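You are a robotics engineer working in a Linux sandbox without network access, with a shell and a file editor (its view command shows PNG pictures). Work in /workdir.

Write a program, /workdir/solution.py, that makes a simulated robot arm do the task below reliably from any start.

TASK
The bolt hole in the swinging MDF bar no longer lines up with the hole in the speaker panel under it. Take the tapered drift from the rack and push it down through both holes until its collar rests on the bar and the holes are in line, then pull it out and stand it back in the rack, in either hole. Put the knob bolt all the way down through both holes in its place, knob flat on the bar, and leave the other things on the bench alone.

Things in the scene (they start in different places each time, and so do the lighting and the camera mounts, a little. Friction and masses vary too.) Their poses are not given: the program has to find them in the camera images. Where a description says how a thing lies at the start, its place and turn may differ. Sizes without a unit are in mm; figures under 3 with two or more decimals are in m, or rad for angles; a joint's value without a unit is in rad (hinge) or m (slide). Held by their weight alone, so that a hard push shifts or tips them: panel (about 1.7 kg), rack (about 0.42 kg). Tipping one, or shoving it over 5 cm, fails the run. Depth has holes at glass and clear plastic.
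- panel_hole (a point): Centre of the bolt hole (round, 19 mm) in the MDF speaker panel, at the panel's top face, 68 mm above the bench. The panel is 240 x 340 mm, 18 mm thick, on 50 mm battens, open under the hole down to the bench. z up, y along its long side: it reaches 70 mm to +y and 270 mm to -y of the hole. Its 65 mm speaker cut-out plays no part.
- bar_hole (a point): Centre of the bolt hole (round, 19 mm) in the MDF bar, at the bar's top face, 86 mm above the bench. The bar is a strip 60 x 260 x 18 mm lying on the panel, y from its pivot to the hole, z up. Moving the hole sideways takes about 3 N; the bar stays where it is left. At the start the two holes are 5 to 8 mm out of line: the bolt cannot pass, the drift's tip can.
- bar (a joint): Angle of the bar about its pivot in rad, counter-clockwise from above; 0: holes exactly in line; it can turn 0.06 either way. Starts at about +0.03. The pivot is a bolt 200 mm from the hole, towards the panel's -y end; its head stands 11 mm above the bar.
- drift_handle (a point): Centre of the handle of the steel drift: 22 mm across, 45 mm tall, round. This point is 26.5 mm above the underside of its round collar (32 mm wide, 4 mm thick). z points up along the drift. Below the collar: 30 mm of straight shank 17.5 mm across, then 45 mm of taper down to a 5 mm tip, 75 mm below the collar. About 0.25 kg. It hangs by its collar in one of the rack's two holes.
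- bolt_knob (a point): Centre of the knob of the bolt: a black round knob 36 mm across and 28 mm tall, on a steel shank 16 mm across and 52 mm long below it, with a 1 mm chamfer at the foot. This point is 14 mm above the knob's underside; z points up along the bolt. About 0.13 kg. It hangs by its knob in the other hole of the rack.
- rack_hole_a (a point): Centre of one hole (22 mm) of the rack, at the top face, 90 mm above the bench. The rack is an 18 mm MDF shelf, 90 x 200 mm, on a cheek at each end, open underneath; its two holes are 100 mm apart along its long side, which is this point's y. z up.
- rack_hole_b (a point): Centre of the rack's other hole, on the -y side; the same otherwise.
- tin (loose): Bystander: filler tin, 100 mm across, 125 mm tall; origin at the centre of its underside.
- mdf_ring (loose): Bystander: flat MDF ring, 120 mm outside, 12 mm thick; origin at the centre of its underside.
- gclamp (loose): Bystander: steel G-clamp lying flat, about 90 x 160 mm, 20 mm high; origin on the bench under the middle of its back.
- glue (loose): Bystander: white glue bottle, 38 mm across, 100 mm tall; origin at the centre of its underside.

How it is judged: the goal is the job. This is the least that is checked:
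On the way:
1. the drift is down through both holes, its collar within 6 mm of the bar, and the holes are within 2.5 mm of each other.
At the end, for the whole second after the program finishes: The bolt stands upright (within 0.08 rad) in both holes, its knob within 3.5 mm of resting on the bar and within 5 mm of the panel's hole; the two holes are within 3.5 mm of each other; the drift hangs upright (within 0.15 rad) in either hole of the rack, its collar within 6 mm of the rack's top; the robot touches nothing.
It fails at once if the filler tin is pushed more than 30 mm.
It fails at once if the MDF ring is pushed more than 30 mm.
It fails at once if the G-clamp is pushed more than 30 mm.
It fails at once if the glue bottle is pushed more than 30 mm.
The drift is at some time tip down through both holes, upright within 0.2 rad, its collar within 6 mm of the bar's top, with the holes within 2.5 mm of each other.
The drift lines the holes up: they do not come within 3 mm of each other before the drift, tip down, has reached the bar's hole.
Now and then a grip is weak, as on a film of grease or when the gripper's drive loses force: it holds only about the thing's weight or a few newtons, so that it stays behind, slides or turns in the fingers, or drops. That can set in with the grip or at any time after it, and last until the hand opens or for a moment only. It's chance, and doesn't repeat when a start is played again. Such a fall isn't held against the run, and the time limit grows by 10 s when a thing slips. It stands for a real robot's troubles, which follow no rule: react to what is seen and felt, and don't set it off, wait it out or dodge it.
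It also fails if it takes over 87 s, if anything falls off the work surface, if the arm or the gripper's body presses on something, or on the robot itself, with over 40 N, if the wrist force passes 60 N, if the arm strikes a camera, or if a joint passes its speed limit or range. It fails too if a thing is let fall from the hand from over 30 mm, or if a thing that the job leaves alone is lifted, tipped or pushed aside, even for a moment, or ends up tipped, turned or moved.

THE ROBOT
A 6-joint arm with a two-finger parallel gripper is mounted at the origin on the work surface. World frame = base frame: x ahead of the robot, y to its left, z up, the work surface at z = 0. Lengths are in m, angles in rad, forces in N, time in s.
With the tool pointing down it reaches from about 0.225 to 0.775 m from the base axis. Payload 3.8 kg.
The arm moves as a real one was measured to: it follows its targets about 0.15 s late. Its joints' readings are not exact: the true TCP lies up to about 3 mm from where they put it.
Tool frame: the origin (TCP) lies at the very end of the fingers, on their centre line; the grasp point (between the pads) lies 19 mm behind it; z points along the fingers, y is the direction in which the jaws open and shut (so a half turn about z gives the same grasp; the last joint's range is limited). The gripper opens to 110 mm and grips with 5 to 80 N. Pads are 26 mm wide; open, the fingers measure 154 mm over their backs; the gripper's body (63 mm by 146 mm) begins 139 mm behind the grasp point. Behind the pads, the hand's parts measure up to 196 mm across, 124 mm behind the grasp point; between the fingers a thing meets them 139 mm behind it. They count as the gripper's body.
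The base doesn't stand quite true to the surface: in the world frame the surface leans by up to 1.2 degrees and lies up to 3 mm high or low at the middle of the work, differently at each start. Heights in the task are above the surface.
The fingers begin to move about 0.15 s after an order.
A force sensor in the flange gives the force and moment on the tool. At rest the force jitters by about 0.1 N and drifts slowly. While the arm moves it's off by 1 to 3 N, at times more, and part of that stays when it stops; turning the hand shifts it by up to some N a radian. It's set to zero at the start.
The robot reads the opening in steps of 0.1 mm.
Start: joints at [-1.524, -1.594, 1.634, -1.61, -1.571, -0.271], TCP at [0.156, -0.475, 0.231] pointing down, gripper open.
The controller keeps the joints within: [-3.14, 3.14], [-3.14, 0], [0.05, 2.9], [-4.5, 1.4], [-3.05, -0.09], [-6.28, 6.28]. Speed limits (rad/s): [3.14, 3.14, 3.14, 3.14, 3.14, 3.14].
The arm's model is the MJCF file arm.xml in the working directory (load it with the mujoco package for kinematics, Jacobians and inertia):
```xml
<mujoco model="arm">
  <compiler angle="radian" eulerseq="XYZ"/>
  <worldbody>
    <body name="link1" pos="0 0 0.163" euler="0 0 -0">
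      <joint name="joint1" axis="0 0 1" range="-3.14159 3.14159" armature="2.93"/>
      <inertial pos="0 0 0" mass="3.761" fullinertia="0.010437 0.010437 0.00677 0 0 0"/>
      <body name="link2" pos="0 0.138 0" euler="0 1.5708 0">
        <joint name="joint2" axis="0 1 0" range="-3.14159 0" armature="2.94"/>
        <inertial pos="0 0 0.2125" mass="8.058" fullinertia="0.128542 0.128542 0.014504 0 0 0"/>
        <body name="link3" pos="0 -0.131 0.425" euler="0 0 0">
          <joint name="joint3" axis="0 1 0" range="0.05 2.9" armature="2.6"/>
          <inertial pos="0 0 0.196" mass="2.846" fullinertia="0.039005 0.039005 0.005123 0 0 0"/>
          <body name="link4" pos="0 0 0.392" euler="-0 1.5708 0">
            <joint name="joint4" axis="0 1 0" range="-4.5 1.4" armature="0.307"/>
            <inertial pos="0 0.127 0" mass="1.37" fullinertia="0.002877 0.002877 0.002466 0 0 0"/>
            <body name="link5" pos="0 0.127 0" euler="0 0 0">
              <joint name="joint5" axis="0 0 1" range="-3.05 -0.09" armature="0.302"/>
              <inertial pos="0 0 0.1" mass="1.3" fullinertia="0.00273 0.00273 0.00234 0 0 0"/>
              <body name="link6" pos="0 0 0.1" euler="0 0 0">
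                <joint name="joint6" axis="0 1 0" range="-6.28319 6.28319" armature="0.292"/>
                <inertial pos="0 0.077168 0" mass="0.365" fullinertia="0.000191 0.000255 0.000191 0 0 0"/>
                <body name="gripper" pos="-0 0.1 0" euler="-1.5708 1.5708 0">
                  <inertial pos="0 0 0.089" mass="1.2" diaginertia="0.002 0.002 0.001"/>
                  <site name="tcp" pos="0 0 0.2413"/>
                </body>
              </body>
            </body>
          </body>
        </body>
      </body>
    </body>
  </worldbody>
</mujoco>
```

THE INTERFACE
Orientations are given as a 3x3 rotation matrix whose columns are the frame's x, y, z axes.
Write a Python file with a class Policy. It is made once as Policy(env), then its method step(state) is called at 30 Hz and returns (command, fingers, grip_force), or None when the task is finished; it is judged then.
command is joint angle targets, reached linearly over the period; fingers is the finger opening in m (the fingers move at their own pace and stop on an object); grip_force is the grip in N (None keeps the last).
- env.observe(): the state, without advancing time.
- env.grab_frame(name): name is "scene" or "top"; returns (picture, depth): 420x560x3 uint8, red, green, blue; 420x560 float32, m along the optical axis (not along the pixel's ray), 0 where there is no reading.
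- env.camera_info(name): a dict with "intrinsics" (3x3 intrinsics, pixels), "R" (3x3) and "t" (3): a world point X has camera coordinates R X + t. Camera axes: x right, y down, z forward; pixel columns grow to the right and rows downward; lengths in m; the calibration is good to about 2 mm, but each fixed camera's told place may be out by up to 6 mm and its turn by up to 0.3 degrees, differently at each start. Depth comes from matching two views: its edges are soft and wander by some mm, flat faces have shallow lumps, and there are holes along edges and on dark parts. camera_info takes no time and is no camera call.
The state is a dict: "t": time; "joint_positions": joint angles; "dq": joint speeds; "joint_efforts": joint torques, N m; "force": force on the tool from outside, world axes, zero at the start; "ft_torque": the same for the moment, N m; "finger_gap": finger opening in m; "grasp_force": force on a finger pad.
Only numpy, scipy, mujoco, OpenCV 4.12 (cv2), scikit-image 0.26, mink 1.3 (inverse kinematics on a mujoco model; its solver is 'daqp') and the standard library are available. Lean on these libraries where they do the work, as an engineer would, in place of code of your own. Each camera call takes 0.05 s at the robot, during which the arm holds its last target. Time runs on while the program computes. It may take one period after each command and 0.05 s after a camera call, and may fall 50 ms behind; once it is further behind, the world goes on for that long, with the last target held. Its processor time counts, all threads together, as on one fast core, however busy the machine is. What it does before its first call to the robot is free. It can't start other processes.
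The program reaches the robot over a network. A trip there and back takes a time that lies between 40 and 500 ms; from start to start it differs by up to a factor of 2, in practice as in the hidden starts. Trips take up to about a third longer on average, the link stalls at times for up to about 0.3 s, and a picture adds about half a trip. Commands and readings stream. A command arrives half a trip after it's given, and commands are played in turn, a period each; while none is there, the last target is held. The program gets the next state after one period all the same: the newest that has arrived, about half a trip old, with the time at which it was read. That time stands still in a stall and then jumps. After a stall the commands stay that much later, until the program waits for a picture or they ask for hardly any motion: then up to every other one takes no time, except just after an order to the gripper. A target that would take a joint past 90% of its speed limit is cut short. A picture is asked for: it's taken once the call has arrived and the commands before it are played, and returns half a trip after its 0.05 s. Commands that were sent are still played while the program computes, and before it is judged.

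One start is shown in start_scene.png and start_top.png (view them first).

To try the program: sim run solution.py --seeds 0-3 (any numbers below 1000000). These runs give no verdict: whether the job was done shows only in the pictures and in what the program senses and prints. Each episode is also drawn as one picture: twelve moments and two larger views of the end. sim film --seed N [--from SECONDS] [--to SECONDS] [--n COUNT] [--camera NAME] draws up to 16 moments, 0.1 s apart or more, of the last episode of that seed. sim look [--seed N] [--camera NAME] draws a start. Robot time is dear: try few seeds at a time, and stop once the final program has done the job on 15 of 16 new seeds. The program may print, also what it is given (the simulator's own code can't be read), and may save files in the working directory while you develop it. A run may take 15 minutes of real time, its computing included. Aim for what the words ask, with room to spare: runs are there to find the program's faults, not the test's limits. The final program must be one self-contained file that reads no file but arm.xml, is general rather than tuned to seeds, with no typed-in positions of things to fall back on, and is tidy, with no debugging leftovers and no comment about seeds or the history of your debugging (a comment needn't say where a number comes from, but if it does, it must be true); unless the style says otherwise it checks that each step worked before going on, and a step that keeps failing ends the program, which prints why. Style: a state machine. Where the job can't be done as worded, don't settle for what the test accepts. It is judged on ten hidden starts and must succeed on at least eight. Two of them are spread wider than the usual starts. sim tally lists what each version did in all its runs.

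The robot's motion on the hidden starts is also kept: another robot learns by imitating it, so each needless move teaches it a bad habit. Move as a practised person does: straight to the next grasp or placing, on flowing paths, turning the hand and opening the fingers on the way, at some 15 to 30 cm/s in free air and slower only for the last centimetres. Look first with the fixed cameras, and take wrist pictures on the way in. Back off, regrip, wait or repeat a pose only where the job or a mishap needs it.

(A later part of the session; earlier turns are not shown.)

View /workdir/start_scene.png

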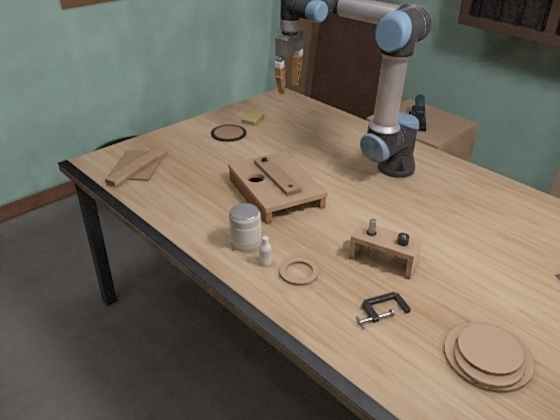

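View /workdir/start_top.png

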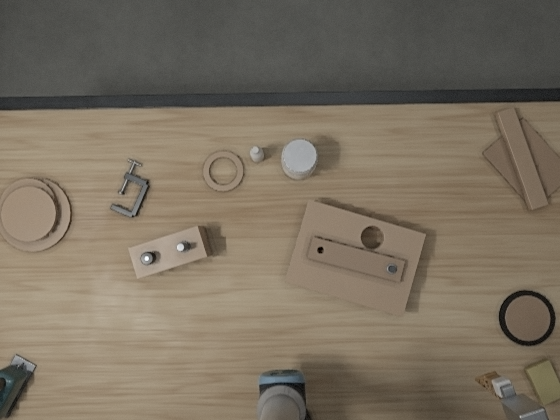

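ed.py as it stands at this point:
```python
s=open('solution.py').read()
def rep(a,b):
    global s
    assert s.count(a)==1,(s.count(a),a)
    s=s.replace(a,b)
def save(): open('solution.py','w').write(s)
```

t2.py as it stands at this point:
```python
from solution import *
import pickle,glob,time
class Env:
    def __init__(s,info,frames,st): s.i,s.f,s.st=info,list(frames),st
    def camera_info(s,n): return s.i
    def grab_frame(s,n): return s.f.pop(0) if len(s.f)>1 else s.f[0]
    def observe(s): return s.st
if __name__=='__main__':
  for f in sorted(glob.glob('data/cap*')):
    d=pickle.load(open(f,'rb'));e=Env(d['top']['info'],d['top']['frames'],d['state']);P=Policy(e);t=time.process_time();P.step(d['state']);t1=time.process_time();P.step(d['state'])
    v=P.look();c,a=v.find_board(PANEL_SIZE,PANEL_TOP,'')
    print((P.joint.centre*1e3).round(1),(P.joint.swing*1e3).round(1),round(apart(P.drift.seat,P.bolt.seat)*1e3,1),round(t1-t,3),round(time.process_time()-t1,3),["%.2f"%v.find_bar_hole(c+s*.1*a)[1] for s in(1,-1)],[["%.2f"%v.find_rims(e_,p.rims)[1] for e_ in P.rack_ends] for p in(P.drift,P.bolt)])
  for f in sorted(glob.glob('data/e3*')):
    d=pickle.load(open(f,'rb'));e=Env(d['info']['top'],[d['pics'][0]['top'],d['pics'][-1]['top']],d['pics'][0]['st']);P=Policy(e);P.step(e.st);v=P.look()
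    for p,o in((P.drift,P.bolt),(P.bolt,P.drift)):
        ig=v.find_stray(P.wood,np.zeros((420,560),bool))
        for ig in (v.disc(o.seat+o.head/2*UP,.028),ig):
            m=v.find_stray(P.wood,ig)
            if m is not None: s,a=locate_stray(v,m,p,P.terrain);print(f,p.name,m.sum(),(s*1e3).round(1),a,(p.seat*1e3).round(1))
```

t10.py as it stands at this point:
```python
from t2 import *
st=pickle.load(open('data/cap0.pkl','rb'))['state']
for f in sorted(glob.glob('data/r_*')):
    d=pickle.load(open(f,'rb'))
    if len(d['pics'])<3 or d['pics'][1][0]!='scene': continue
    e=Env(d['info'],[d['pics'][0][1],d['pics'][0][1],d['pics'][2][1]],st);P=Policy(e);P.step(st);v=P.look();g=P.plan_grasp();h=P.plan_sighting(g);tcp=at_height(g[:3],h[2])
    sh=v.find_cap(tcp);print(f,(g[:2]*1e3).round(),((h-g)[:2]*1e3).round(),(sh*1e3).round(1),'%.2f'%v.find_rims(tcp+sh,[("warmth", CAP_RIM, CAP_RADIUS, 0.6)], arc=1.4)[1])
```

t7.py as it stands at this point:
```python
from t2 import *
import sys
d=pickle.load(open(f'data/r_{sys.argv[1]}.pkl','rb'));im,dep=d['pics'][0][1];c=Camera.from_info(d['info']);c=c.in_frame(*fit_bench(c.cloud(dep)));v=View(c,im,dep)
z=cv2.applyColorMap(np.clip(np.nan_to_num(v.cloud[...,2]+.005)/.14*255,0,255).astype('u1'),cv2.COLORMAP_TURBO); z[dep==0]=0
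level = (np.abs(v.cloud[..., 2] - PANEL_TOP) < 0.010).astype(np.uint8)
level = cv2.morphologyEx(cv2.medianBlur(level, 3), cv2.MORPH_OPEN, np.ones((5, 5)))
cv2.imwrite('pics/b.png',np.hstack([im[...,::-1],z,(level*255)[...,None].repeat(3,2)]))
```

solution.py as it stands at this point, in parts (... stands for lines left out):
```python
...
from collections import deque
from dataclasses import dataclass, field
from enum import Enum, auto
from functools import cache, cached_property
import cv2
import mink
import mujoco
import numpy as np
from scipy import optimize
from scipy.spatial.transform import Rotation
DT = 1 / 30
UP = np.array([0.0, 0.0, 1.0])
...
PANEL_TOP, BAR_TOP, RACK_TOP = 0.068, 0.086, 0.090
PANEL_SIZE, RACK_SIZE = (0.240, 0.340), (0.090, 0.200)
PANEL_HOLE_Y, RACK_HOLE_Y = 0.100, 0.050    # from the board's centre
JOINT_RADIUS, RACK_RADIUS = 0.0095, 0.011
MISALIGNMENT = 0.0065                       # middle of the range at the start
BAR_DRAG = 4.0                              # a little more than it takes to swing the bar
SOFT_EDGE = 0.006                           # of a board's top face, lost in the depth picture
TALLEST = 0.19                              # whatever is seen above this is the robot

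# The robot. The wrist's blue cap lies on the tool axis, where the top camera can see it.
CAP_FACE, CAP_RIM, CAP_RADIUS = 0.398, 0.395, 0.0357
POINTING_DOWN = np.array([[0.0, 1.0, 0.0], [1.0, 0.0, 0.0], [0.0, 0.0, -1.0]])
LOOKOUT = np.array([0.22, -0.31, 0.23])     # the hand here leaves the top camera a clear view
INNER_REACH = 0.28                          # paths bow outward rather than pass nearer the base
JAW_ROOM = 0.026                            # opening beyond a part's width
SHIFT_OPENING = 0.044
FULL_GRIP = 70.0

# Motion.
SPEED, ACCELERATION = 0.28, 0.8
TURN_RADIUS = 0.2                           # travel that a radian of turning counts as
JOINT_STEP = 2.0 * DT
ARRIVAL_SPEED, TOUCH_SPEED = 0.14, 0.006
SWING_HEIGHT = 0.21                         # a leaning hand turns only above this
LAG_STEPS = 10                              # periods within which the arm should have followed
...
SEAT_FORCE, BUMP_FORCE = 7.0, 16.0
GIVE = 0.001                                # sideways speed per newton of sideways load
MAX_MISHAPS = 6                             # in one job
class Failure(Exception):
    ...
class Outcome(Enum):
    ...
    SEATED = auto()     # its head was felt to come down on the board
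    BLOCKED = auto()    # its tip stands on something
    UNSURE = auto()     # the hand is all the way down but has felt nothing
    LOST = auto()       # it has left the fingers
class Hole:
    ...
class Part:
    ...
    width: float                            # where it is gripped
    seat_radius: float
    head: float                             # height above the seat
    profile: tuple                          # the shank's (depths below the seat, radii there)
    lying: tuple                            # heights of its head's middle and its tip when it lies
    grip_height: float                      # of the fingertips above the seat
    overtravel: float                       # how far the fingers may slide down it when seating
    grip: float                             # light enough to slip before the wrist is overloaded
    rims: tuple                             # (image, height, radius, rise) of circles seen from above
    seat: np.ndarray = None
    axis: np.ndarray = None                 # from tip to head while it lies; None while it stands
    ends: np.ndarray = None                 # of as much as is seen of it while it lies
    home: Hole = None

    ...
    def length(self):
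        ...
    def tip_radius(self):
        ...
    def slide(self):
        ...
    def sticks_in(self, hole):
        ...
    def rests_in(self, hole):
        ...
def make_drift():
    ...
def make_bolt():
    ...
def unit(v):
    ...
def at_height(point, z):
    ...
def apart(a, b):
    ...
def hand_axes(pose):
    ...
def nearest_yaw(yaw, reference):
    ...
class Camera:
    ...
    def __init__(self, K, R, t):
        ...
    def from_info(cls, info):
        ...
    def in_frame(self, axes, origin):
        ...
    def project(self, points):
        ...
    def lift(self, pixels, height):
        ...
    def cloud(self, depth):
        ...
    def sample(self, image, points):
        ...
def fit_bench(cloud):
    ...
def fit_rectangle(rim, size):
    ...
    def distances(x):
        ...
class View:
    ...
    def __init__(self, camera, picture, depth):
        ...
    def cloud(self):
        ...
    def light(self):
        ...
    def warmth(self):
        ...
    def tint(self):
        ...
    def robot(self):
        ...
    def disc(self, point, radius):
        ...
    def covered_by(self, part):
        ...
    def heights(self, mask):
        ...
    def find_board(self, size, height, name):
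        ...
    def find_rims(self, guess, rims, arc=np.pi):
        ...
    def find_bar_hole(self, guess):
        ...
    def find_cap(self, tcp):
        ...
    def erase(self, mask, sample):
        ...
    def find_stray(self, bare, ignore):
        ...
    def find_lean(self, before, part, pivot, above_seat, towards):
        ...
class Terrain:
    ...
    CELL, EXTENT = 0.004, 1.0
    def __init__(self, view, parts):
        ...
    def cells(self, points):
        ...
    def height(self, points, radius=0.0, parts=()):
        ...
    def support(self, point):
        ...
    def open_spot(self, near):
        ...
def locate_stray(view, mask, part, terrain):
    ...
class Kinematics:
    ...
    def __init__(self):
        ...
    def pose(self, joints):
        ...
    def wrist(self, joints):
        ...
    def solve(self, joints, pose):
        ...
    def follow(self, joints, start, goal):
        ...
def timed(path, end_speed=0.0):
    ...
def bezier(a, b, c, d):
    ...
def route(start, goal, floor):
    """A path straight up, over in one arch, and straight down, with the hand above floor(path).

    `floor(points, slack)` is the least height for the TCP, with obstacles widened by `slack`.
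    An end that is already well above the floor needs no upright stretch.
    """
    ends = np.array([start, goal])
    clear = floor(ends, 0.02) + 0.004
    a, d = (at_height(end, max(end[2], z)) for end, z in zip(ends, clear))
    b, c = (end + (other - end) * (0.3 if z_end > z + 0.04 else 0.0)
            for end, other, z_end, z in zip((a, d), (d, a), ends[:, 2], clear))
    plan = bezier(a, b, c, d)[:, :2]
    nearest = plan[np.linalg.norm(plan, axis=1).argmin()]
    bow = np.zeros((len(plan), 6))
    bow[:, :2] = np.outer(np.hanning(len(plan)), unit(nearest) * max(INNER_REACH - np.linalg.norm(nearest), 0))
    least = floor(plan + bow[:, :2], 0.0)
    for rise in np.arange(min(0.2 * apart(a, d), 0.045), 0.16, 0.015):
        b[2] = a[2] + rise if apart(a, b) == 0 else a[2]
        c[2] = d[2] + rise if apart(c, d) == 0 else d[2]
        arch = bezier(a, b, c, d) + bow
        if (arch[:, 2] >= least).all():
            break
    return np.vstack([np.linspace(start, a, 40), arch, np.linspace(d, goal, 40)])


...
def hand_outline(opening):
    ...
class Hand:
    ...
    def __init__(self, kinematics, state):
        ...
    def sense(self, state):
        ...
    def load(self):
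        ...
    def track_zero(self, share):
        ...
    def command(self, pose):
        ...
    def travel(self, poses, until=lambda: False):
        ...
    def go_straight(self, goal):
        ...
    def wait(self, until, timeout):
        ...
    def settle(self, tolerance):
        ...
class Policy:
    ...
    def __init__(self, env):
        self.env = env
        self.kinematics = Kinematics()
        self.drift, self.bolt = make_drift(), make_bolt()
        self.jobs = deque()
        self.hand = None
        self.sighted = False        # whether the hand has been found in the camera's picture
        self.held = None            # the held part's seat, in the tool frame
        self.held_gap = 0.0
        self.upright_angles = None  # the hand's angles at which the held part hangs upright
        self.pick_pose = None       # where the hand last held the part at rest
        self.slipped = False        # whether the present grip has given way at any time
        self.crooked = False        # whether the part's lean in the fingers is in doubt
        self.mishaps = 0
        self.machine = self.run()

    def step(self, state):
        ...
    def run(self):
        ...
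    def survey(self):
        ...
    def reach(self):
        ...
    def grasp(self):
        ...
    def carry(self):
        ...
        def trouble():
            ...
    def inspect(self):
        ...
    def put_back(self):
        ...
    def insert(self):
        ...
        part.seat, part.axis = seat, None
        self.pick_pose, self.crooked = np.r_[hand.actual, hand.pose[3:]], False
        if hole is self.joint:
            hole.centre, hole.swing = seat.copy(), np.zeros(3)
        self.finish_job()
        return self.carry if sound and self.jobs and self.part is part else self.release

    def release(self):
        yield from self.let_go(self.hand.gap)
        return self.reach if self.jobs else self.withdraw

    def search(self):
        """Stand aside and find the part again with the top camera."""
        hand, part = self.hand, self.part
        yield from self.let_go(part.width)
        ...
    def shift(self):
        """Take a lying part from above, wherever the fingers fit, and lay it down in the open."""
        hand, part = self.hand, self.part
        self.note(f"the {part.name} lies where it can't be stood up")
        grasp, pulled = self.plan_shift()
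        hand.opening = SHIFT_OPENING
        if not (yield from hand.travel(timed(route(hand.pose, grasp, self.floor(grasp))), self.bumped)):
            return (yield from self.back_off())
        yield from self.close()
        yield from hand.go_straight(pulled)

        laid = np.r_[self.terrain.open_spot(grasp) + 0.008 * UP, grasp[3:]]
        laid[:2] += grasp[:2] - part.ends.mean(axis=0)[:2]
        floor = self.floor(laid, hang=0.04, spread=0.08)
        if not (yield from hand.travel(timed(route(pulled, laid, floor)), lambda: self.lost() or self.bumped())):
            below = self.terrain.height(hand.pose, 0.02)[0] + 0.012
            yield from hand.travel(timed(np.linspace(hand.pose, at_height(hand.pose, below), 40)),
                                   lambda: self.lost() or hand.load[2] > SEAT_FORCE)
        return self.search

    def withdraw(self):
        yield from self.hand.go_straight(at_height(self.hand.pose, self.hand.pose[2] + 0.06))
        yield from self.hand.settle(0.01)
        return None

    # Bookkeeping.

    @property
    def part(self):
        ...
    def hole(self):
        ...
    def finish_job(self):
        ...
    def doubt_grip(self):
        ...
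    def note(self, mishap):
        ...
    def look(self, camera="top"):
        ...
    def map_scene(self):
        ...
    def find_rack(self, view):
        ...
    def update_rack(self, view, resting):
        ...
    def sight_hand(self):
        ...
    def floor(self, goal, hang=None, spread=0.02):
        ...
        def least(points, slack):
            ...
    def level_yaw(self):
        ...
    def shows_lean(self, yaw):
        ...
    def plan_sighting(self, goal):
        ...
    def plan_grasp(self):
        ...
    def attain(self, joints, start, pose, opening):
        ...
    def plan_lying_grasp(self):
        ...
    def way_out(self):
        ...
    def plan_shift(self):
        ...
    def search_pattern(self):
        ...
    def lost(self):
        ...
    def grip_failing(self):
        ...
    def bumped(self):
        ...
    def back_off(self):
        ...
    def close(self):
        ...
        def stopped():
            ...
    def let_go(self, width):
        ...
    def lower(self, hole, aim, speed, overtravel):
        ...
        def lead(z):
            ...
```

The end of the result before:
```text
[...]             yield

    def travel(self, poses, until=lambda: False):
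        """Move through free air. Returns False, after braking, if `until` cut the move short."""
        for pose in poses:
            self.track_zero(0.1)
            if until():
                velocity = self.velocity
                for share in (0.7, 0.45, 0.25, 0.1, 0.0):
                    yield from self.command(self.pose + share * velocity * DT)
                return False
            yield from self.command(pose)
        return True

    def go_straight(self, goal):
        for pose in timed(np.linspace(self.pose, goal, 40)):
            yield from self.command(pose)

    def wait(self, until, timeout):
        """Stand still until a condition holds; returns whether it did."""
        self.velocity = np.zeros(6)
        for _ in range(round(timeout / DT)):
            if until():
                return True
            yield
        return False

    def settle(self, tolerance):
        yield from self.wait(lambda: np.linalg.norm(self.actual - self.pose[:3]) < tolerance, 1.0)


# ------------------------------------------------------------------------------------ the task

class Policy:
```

```bash
cd /workdir; python - <<'E'
from ed import *
rep("# light enough to slip before the wrist is overloaded","# force; moderate, so that a knock makes it slip")
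rep('''    bow[:, :2] = np.outer(np.hanning(len(plan)), unit(nearest) * max(INNER_REACH - np.linalg.norm(nearest), 0))
''','''    outward = unit(nearest) * max(INNER_REACH - np.linalg.norm(nearest), 0.0)
    bow[:, :2] = np.outer(np.hanning(len(plan)), outward)
''')
rep('''        if not (yield from hand.travel(timed(route(pulled, laid, floor)), lambda: self.lost() or self.bumped())):
''','''        path = timed(route(pulled, laid, floor))
        if not (yield from hand.travel(path, lambda: self.lost() or self.bumped())):
''')
rep("SHIFT_OPENING = 0.044\nFULL_GRIP = 70.0","SHIFT_OPENING = 0.044                       # wide enough for any stretch of either part\nFULL_GRIP = 70.0")
rep('''        self.hand = None
''','''        self.cameras = self.bare_view = self.side_view = self.terrain = None    # from the survey
        self.joint = self.rack_ends = self.yaw = self.hand = None
''')
rep('''    def release(self):
''','''    def release(self):
        """Open the fingers on the seated part."""
''')
rep('''    def withdraw(self):
''','''    def withdraw(self):
        """Lift the open hand clear of the knob."""
''')
save()
E
cat > t12.py <<'E'
from t2 import *
d=pickle.load(open('data/cap0.pkl','rb'))
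for dr,ho,yaw in [((.68,.36),(.70,-.3),.6),((.27,.42),(.33,-.25),-.6),((.74,.1),(.36,-.05),0),((.35,.5),(.72,-.1),.7),((.33,.05),(.45,-.35),-.7)]:
    P=Policy(Env(d['top']['info'],d['top']['frames'],d['state']));P.step(d['state']);P.terrain.map[:]=0;P.terrain.widened={}
    for q,z in((dr,.09),(ho,.086)): c=P.terrain.cells(np.array(q));P.terrain.map[c[0][0]-20:c[0][0]+20,c[1][0]-20:c[1][0]+20]=z
    P.drift.seat=np.r_[dr,.09];P.bolt.seat=np.r_[dr,.09]+[0,-.1,0];P.yaw=yaw;h=P.hand;g=P.plan_grasp();hov=P.plan_sighting(g);E=[];J=[h.joints];n=[]
    def go(path):
        k=0
        for p in timed(path):
            for _ in h.command(p): J.append(h.joints);k+=1
            E.append(np.linalg.norm(P.kinematics.pose(h.joints)[:3]-p[:3]))
        n.append((round(k/30,1),round(path[:,2].max(),3),round(np.hypot(*path[:,:2].T).min(),2)))
    go(route(h.pose,hov,P.floor(hov)));go(route(h.pose,g,P.floor(g)));g2=np.r_[ho,.21,yaw,0,0];go(route(h.pose,g2,P.floor(g2,hang=.12)))
    print(dr,ho,'hover shift',round(apart(hov,g)*1e3),'err',round(max(E)*1e3,2),'dq',np.abs(np.diff(J,axis=0)).max().round(3)*30,'q3',np.array(J)[:,2].min().round(2),np.array(J)[:,2].max().round(2),[tuple(map(float,x)) for x in n])
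E
python t12.py; cp solution.py final_candidate.py; sim run solution.py --seeds 100-107
```

```text
(0.68, 0.36) (0.7, -0.3) hover shift 0 err 0.0 dq 0.8999999999999999 q3 0.65 1.89 [(3.9, 0.229, 0.38), (0.6, 0.159, 0.77), (3.3, 0.257, 0.69)]
(0.27, 0.42) (0.33, -0.25) hover shift 70 err 0.0 dq 1.2899999999999998 q3 1.63 2.05 [(3.5, 0.229, 0.28), (1.0, 0.167, 0.47), (3.4, 0.257, 0.31)]
(0.74, 0.1) (0.36, -0.05) hover shift 0 err 0.0 dq 1.02 q3 0.8 1.94 [(3.3, 0.229, 0.45), (0.6, 0.159, 0.75), (2.4, 0.246, 0.36)]
(0.35, 0.5) (0.72, -0.1) hover shift 95 err 0.0 dq 1.02 q3 0.91 2.05 [(3.7, 0.229, 0.28), (1.1, 0.171, 0.56), (3.5, 0.246, 0.56)]
(0.33, 0.05) (0.45, -0.35) hover shift 0 err 0.0 dq 1.38 q3 1.47 2.25 [(2.5, 0.229, 0.3), (0.6, 0.159, 0.33), (2.5, 0.246, 0.33)]
seed 100: ran (28.16 s, 1.1 s of it while the program computed)
  peaks (forces smoothed over 0.04 s; joint_speed as a share of its limit): {'wrist_N': 14.23, 'joint_speed': 0.35}
  printed:
    Done: the bolt is in the joint and the drift is in the rack.
seed 101: ran (27.72 s, 1.03 s of it while the program computed)
  peaks (forces smoothed over 0.04 s; joint_speed as a share of its limit): {'wrist_N': 12.05, 'joint_speed': 0.29}
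  printed:
    Done: the bolt is in the joint and the drift is in the rack.
seed 102: ran (27.7 s, 0.95 s of it while the program computed)
  peaks (forces smoothed over 0.04 s; joint_speed as a share of its limit): {'wrist_N': 21.9, 'joint_speed': 0.29}
  printed:
    Done: the bolt is in the joint and the drift is in the rack.
seed 103: ran (29.27 s, 0.9 s of it while the program computed)
  peaks (forces smoothed over 0.04 s; joint_speed as a share of its limit): {'wrist_N': 17.14, 'joint_speed': 0.29}
  printed:
    Done: the bolt is in the joint and the drift is in the rack.
seed 104: ran (24.81 s)
  peaks (forces smoothed over 0.04 s; joint_speed as a share of its limit): {'wrist_N': 14.03, 'joint_speed': 0.32}
  printed:
    Done: the bolt is in the joint and the drift is in the rack.
seed 105: ran (25.97 s, 0.62 s of it while the program computed)
  peaks (forces smoothed over 0.04 s; joint_speed as a share of its limit): {'wrist_N': 18.48, 'joint_speed': 0.27}
  printed:
    Done: the bolt is in the joint and the drift is in the rack.
seed 106: ran (26.38 s, 0.23 s of it while the program computed)
  peaks (forces smoothed over 0.04 s; joint_speed as a share of its limit): {'wrist_N': 12.4, 'joint_speed': 0.28}
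  printed:
    Done: the bolt is in the joint and the drift is in the rack.
seed 107: ran (28.68 s, 1.19 s of it while the program computed)
  peaks (forces smoothed over 0.04 s; joint_speed as a share of its limit): {'wrist_N': 13.33, 'joint_speed': 0.25}
  printed:
    Done: the bolt is in the joint and the drift is in the rack.
seed 100 drawn, picture: /workdir/pics/film_52_100.png
seed 101 drawn, picture: /workdir/pics/film_52_101.png
seed 102 drawn, picture: /workdir/pics/film_52_102.png
seed 103 drawn, picture: /workdir/pics/film_52_103.png
seed 104 drawn, picture: /workdir/pics/film_52_104.png
seed 105 drawn, picture: /workdir/pics/film_52_105.png
seed 106 drawn, picture: /workdir/pics/film_52_106.png
seed 107 drawn, picture: /workdir/pics/film_52_107.png
8 run
```

```bash
cd /workdir; cat > ends.py <<'E'
import cv2,sys,numpy as np,glob
o=[]
for s in sys.argv[1:]:
    f=sorted(glob.glob(f'pics/film_*_{s}.png'),key=lambda f:int(f.split('_')[1]))[-1];im=cv2.imread(f)
    c=cv2.resize(im[810:1040,770:1090],None,fx=1.5,fy=1.5,interpolation=cv2.INTER_CUBIC);cv2.putText(c,s,(5,20),0,.7,(0,255,255),2);o.append(c)
cv2.imwrite('pics/b.png',np.vstack([np.hstack(o[i:i+4]) for i in range(0,len(o),4)]))
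E
python ends.py 100 101 102 103 104 105 106 107
```

View /workdir/pics/b.png

View /workdir/pics/film_52_102.png

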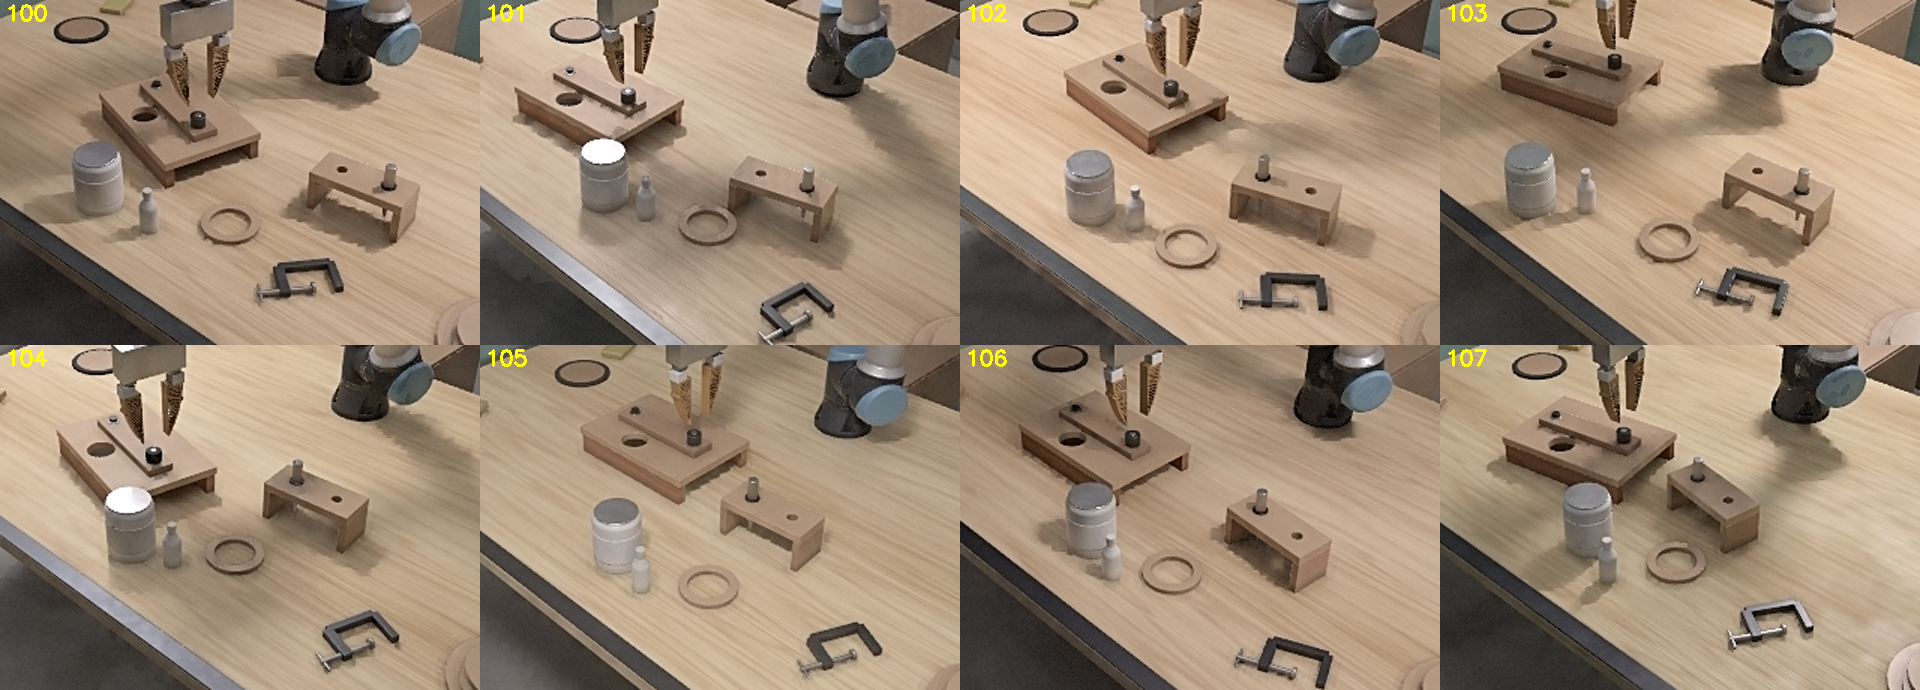

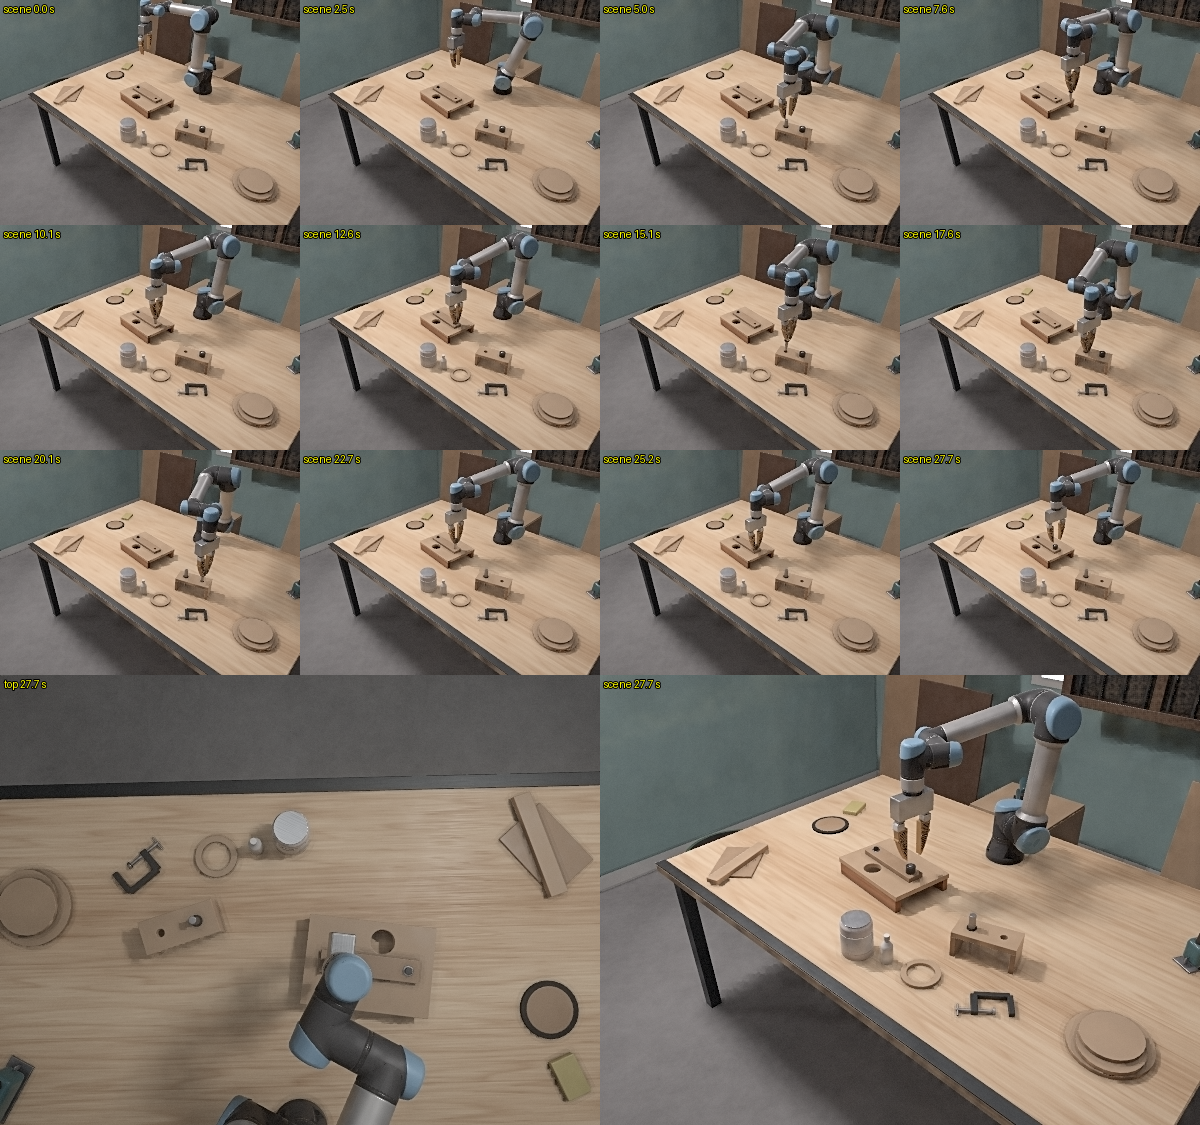

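```bash
cd /workdir; python - <<'E'
import pickle,numpy as np
for f in ('868489','803599','549116','413610','539065'):
    d=pickle.load(open(f'data/r_{f}.pkl','rb'));t=np.array([0]+[l[0]['t'] for l in d['log']]);dt=np.diff(t)
    print(f,[(round(float(a),1),round(float(b),2),'stall' if i>1 and dt[i-1]==0 else [n for m,n in [(0,'survey')]+d['marks'] if m<=a][-1]) for i,(a,b) in enumerate(zip(t,dt)) if b>.12])
E
sim run solution.py --seeds 108-115; python ends.py 108 109 110 111 112 113 114 115
```

View /workdir/pics/b.png

```text
868489 [(0.0, 1.05, 'survey'), (4.2, 0.27, 'reach'), (4.5, 0.16, 'stall'), (7.8, 0.18, 'stall'), (11.7, 0.21, 'reach'), (18.1, 0.17, 'stall')]
803599 [(0.0, 1.61, 'survey'), (5.2, 0.26, 'reach'), (12.6, 0.16, 'reach')]
549116 [(0.0, 0.99, 'survey'), (4.6, 0.24, 'reach'), (7.1, 0.24, 'stall'), (12.8, 0.21, 'stall'), (28.7, 0.16, 'search'), (28.9, 0.15, 'shift'), (36.4, 0.15, 'search'), (36.6, 0.15, 'reach'), (39.7, 0.27, 'stall'), (43.0, 0.17, 'insert'), (55.0, 0.15, 'reach')]
413610 [(0.0, 0.33, 'survey'), (3.7, 0.22, 'reach'), (8.9, 0.23, 'stall')]
539065 [(0.0, 0.28, 'survey'), (3.8, 0.18, 'reach'), (15.4, 0.17, 'search'), (15.5, 0.16, 'shift'), (21.1, 0.24, 'stall'), (23.5, 0.37, 'search'), (23.9, 0.18, 'reach'), (30.4, 0.18, 'insert')]
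seed 108: ran (27.61 s, 0.93 s of it while the program computed)
  peaks (forces smoothed over 0.04 s; joint_speed as a share of its limit): {'wrist_N': 15.64, 'joint_speed': 0.36}
  printed:
    Done: the bolt is in the joint and the drift is in the rack.
seed 109: ran (27.11 s, 1.13 s of it while the program computed)
  peaks (forces smoothed over 0.04 s; joint_speed as a share of its limit): {'wrist_N': 13.63, 'joint_speed': 0.36}
  printed:
    Done: the bolt is in the joint and the drift is in the rack.
seed 110: ran (26.47 s, 1.04 s of it while the program computed)
  peaks (forces smoothed over 0.04 s; joint_speed as a share of its limit): {'wrist_N': 12.26, 'joint_speed': 0.3}
  printed:
    Done: the bolt is in the joint and the drift is in the rack.
seed 111: ran (27.27 s, 1.07 s of it while the program computed)
  peaks (forces smoothed over 0.04 s; joint_speed as a share of its limit): {'wrist_N': 22.41, 'joint_speed': 0.26}
  printed:
    Recovering: the bolt's tip missed the hole.
    Done: the bolt is in the joint and the drift is in the rack.
seed 112: ran (25.52 s, 0.07 s of it while the program computed)
  peaks (forces smoothed over 0.04 s; joint_speed as a share of its limit): {'wrist_N': 16.98, 'joint_speed': 0.29}
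  printed:
    Done: the bolt is in the joint and the drift is in the rack.
seed 113: ran (25.2 s, 0.87 s of it while the program computed)
  peaks (forces smoothed over 0.04 s; joint_speed as a share of its limit): {'wrist_N': 15.69, 'joint_speed': 0.29}
  printed:
    Done: the bolt is in the joint and the drift is in the rack.
seed 114: ran (23.97 s, 0.92 s of it while the program computed)
  peaks (forces smoothed over 0.04 s; joint_speed as a share of its limit): {'wrist_N': 18.0, 'joint_speed': 0.28}
  printed:
    Done: the bolt is in the joint and the drift is in the rack.
seed 115: ran (25.96 s, 0.94 s of it while the program computed)
  peaks (forces smoothed over 0.04 s; joint_speed as a share of its limit): {'wrist_N': 14.52, 'joint_speed': 0.25}
  printed:
    Done: the bolt is in the joint and the drift is in the rack.
seed 108 drawn, picture: /workdir/pics/film_60_108.png
seed 109 drawn, picture: /workdir/pics/film_60_109.png
seed 110 drawn, picture: /workdir/pics/film_60_110.png
seed 111 drawn, picture: /workdir/pics/film_60_111.png
seed 112 drawn, picture: /workdir/pics/film_60_112.png
seed 113 drawn, picture: /workdir/pics/film_60_113.png
seed 114 drawn, picture: /workdir/pics/film_60_114.png
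seed 115 drawn, picture: /workdir/pics/film_60_115.png
8 run
```

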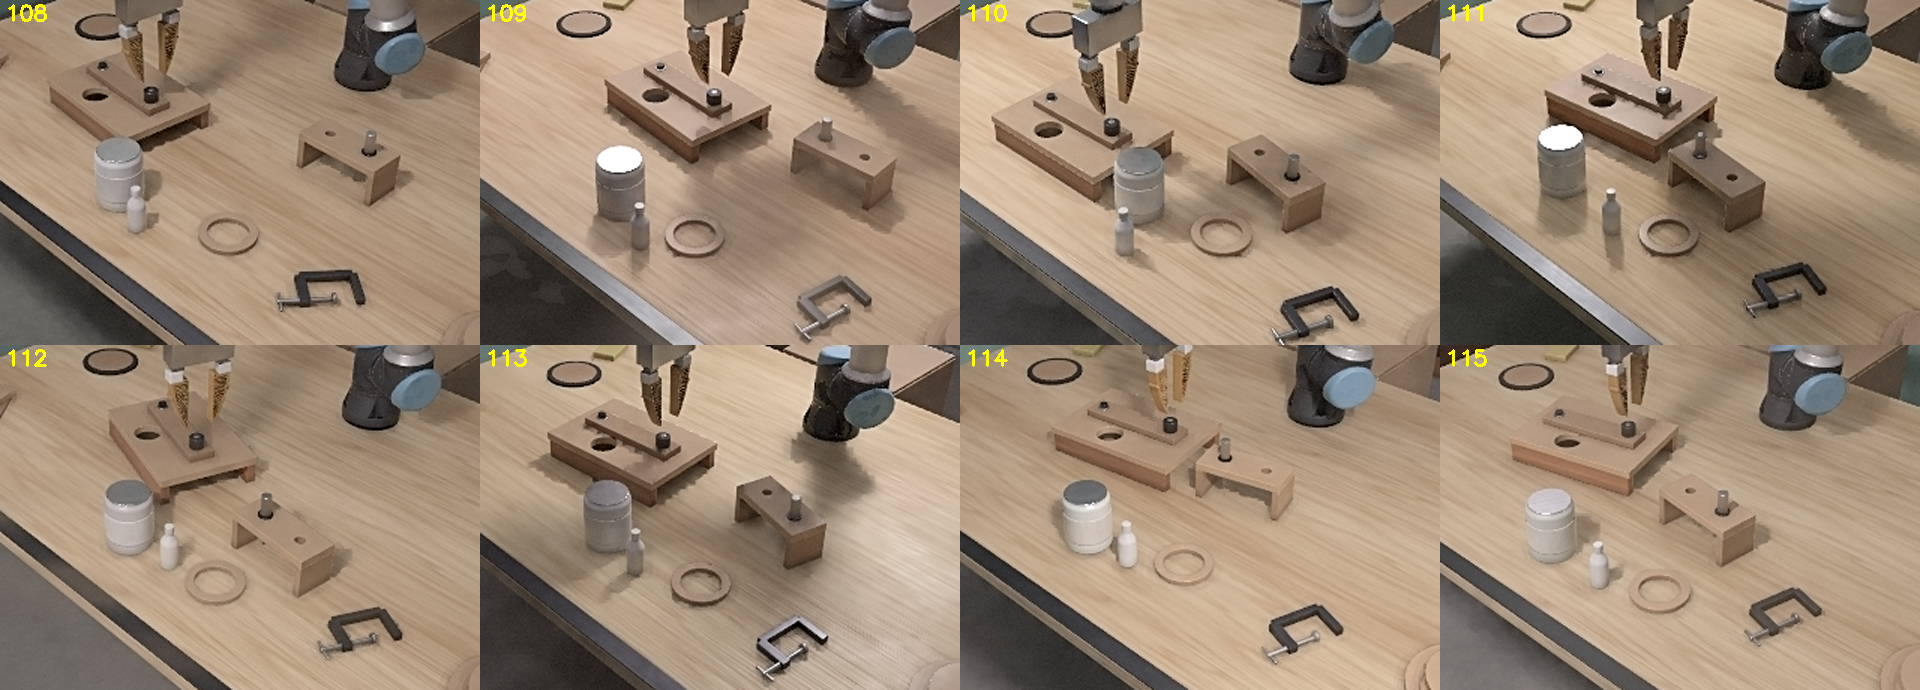

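```bash
cd /workdir; cmp solution.py final_candidate.py && echo identical; mkdir -p dev; for f in *.py *.sh; do [ $f = solution.py ] || mv $f dev/; done; mv data dev/; rm -rf __pycache__; ls; grep -nE "seed|pickle|open\(" solution.py; sim tally solution.py
```

```text
identical
arm.xml
dev
pics
solution.py
start_scene.png
start_top.png
versions 1-8: 26 runs
version 9, d1.py: 1 runs, on seeds 14; peak wrist force 14 N, highest fall 113 mm, largest shift of a thing to be left alone 0 mm
version 10, d2.py: 1 runs, on seeds 18; peak wrist force 30 N, highest fall 0 mm, largest shift of a thing to be left alone 0 mm
version 11, d3.py: 2 runs, on seeds 19-20; peak wrist force 26 N, highest fall 122 mm, largest shift of a thing to be left alone 0 mm
version 12, d4.py: 1 runs, on seeds 21; peak wrist force 0 N, highest fall 0 mm, largest shift of a thing to be left alone 0 mm
version 13, d3.py: 2 runs, on seeds 22-23; peak wrist force 14 N, highest fall 122 mm, largest shift of a thing to be left alone 0 mm
version 14, d4.py: 2 runs, on seeds 21,24; peak wrist force 15 N, highest fall 135 mm, largest shift of a thing to be left alone 0 mm
version 15, d1.py: 2 runs, on seeds 25-26; peak wrist force 16 N, highest fall 64 mm, largest shift of a thing to be left alone 0 mm
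version 16, d3.py: 2 runs, on seeds 22-23; peak wrist force 28 N, highest fall 115 mm, largest shift of a thing to be left alone 0 mm
version 17, d4.py: 2 runs, on seeds 21,24; peak wrist force 22 N, highest fall 134 mm, largest shift of a thing to be left alone 0 mm
version 18, d1.py: 2 runs, on seeds 27-28; peak wrist force 22 N, highest fall 28 mm, largest shift of a thing to be left alone 0 mm
version 19, d3.py: 1 runs, on seeds 29; peak wrist force 12 N, highest fall 99 mm, largest shift of a thing to be left alone 0 mm
version 20, solution.py as it stands: 16 runs, on seeds 100-115; peak wrist force 22 N, highest fall 0 mm, largest shift of a thing to be left alone 0 mm
```

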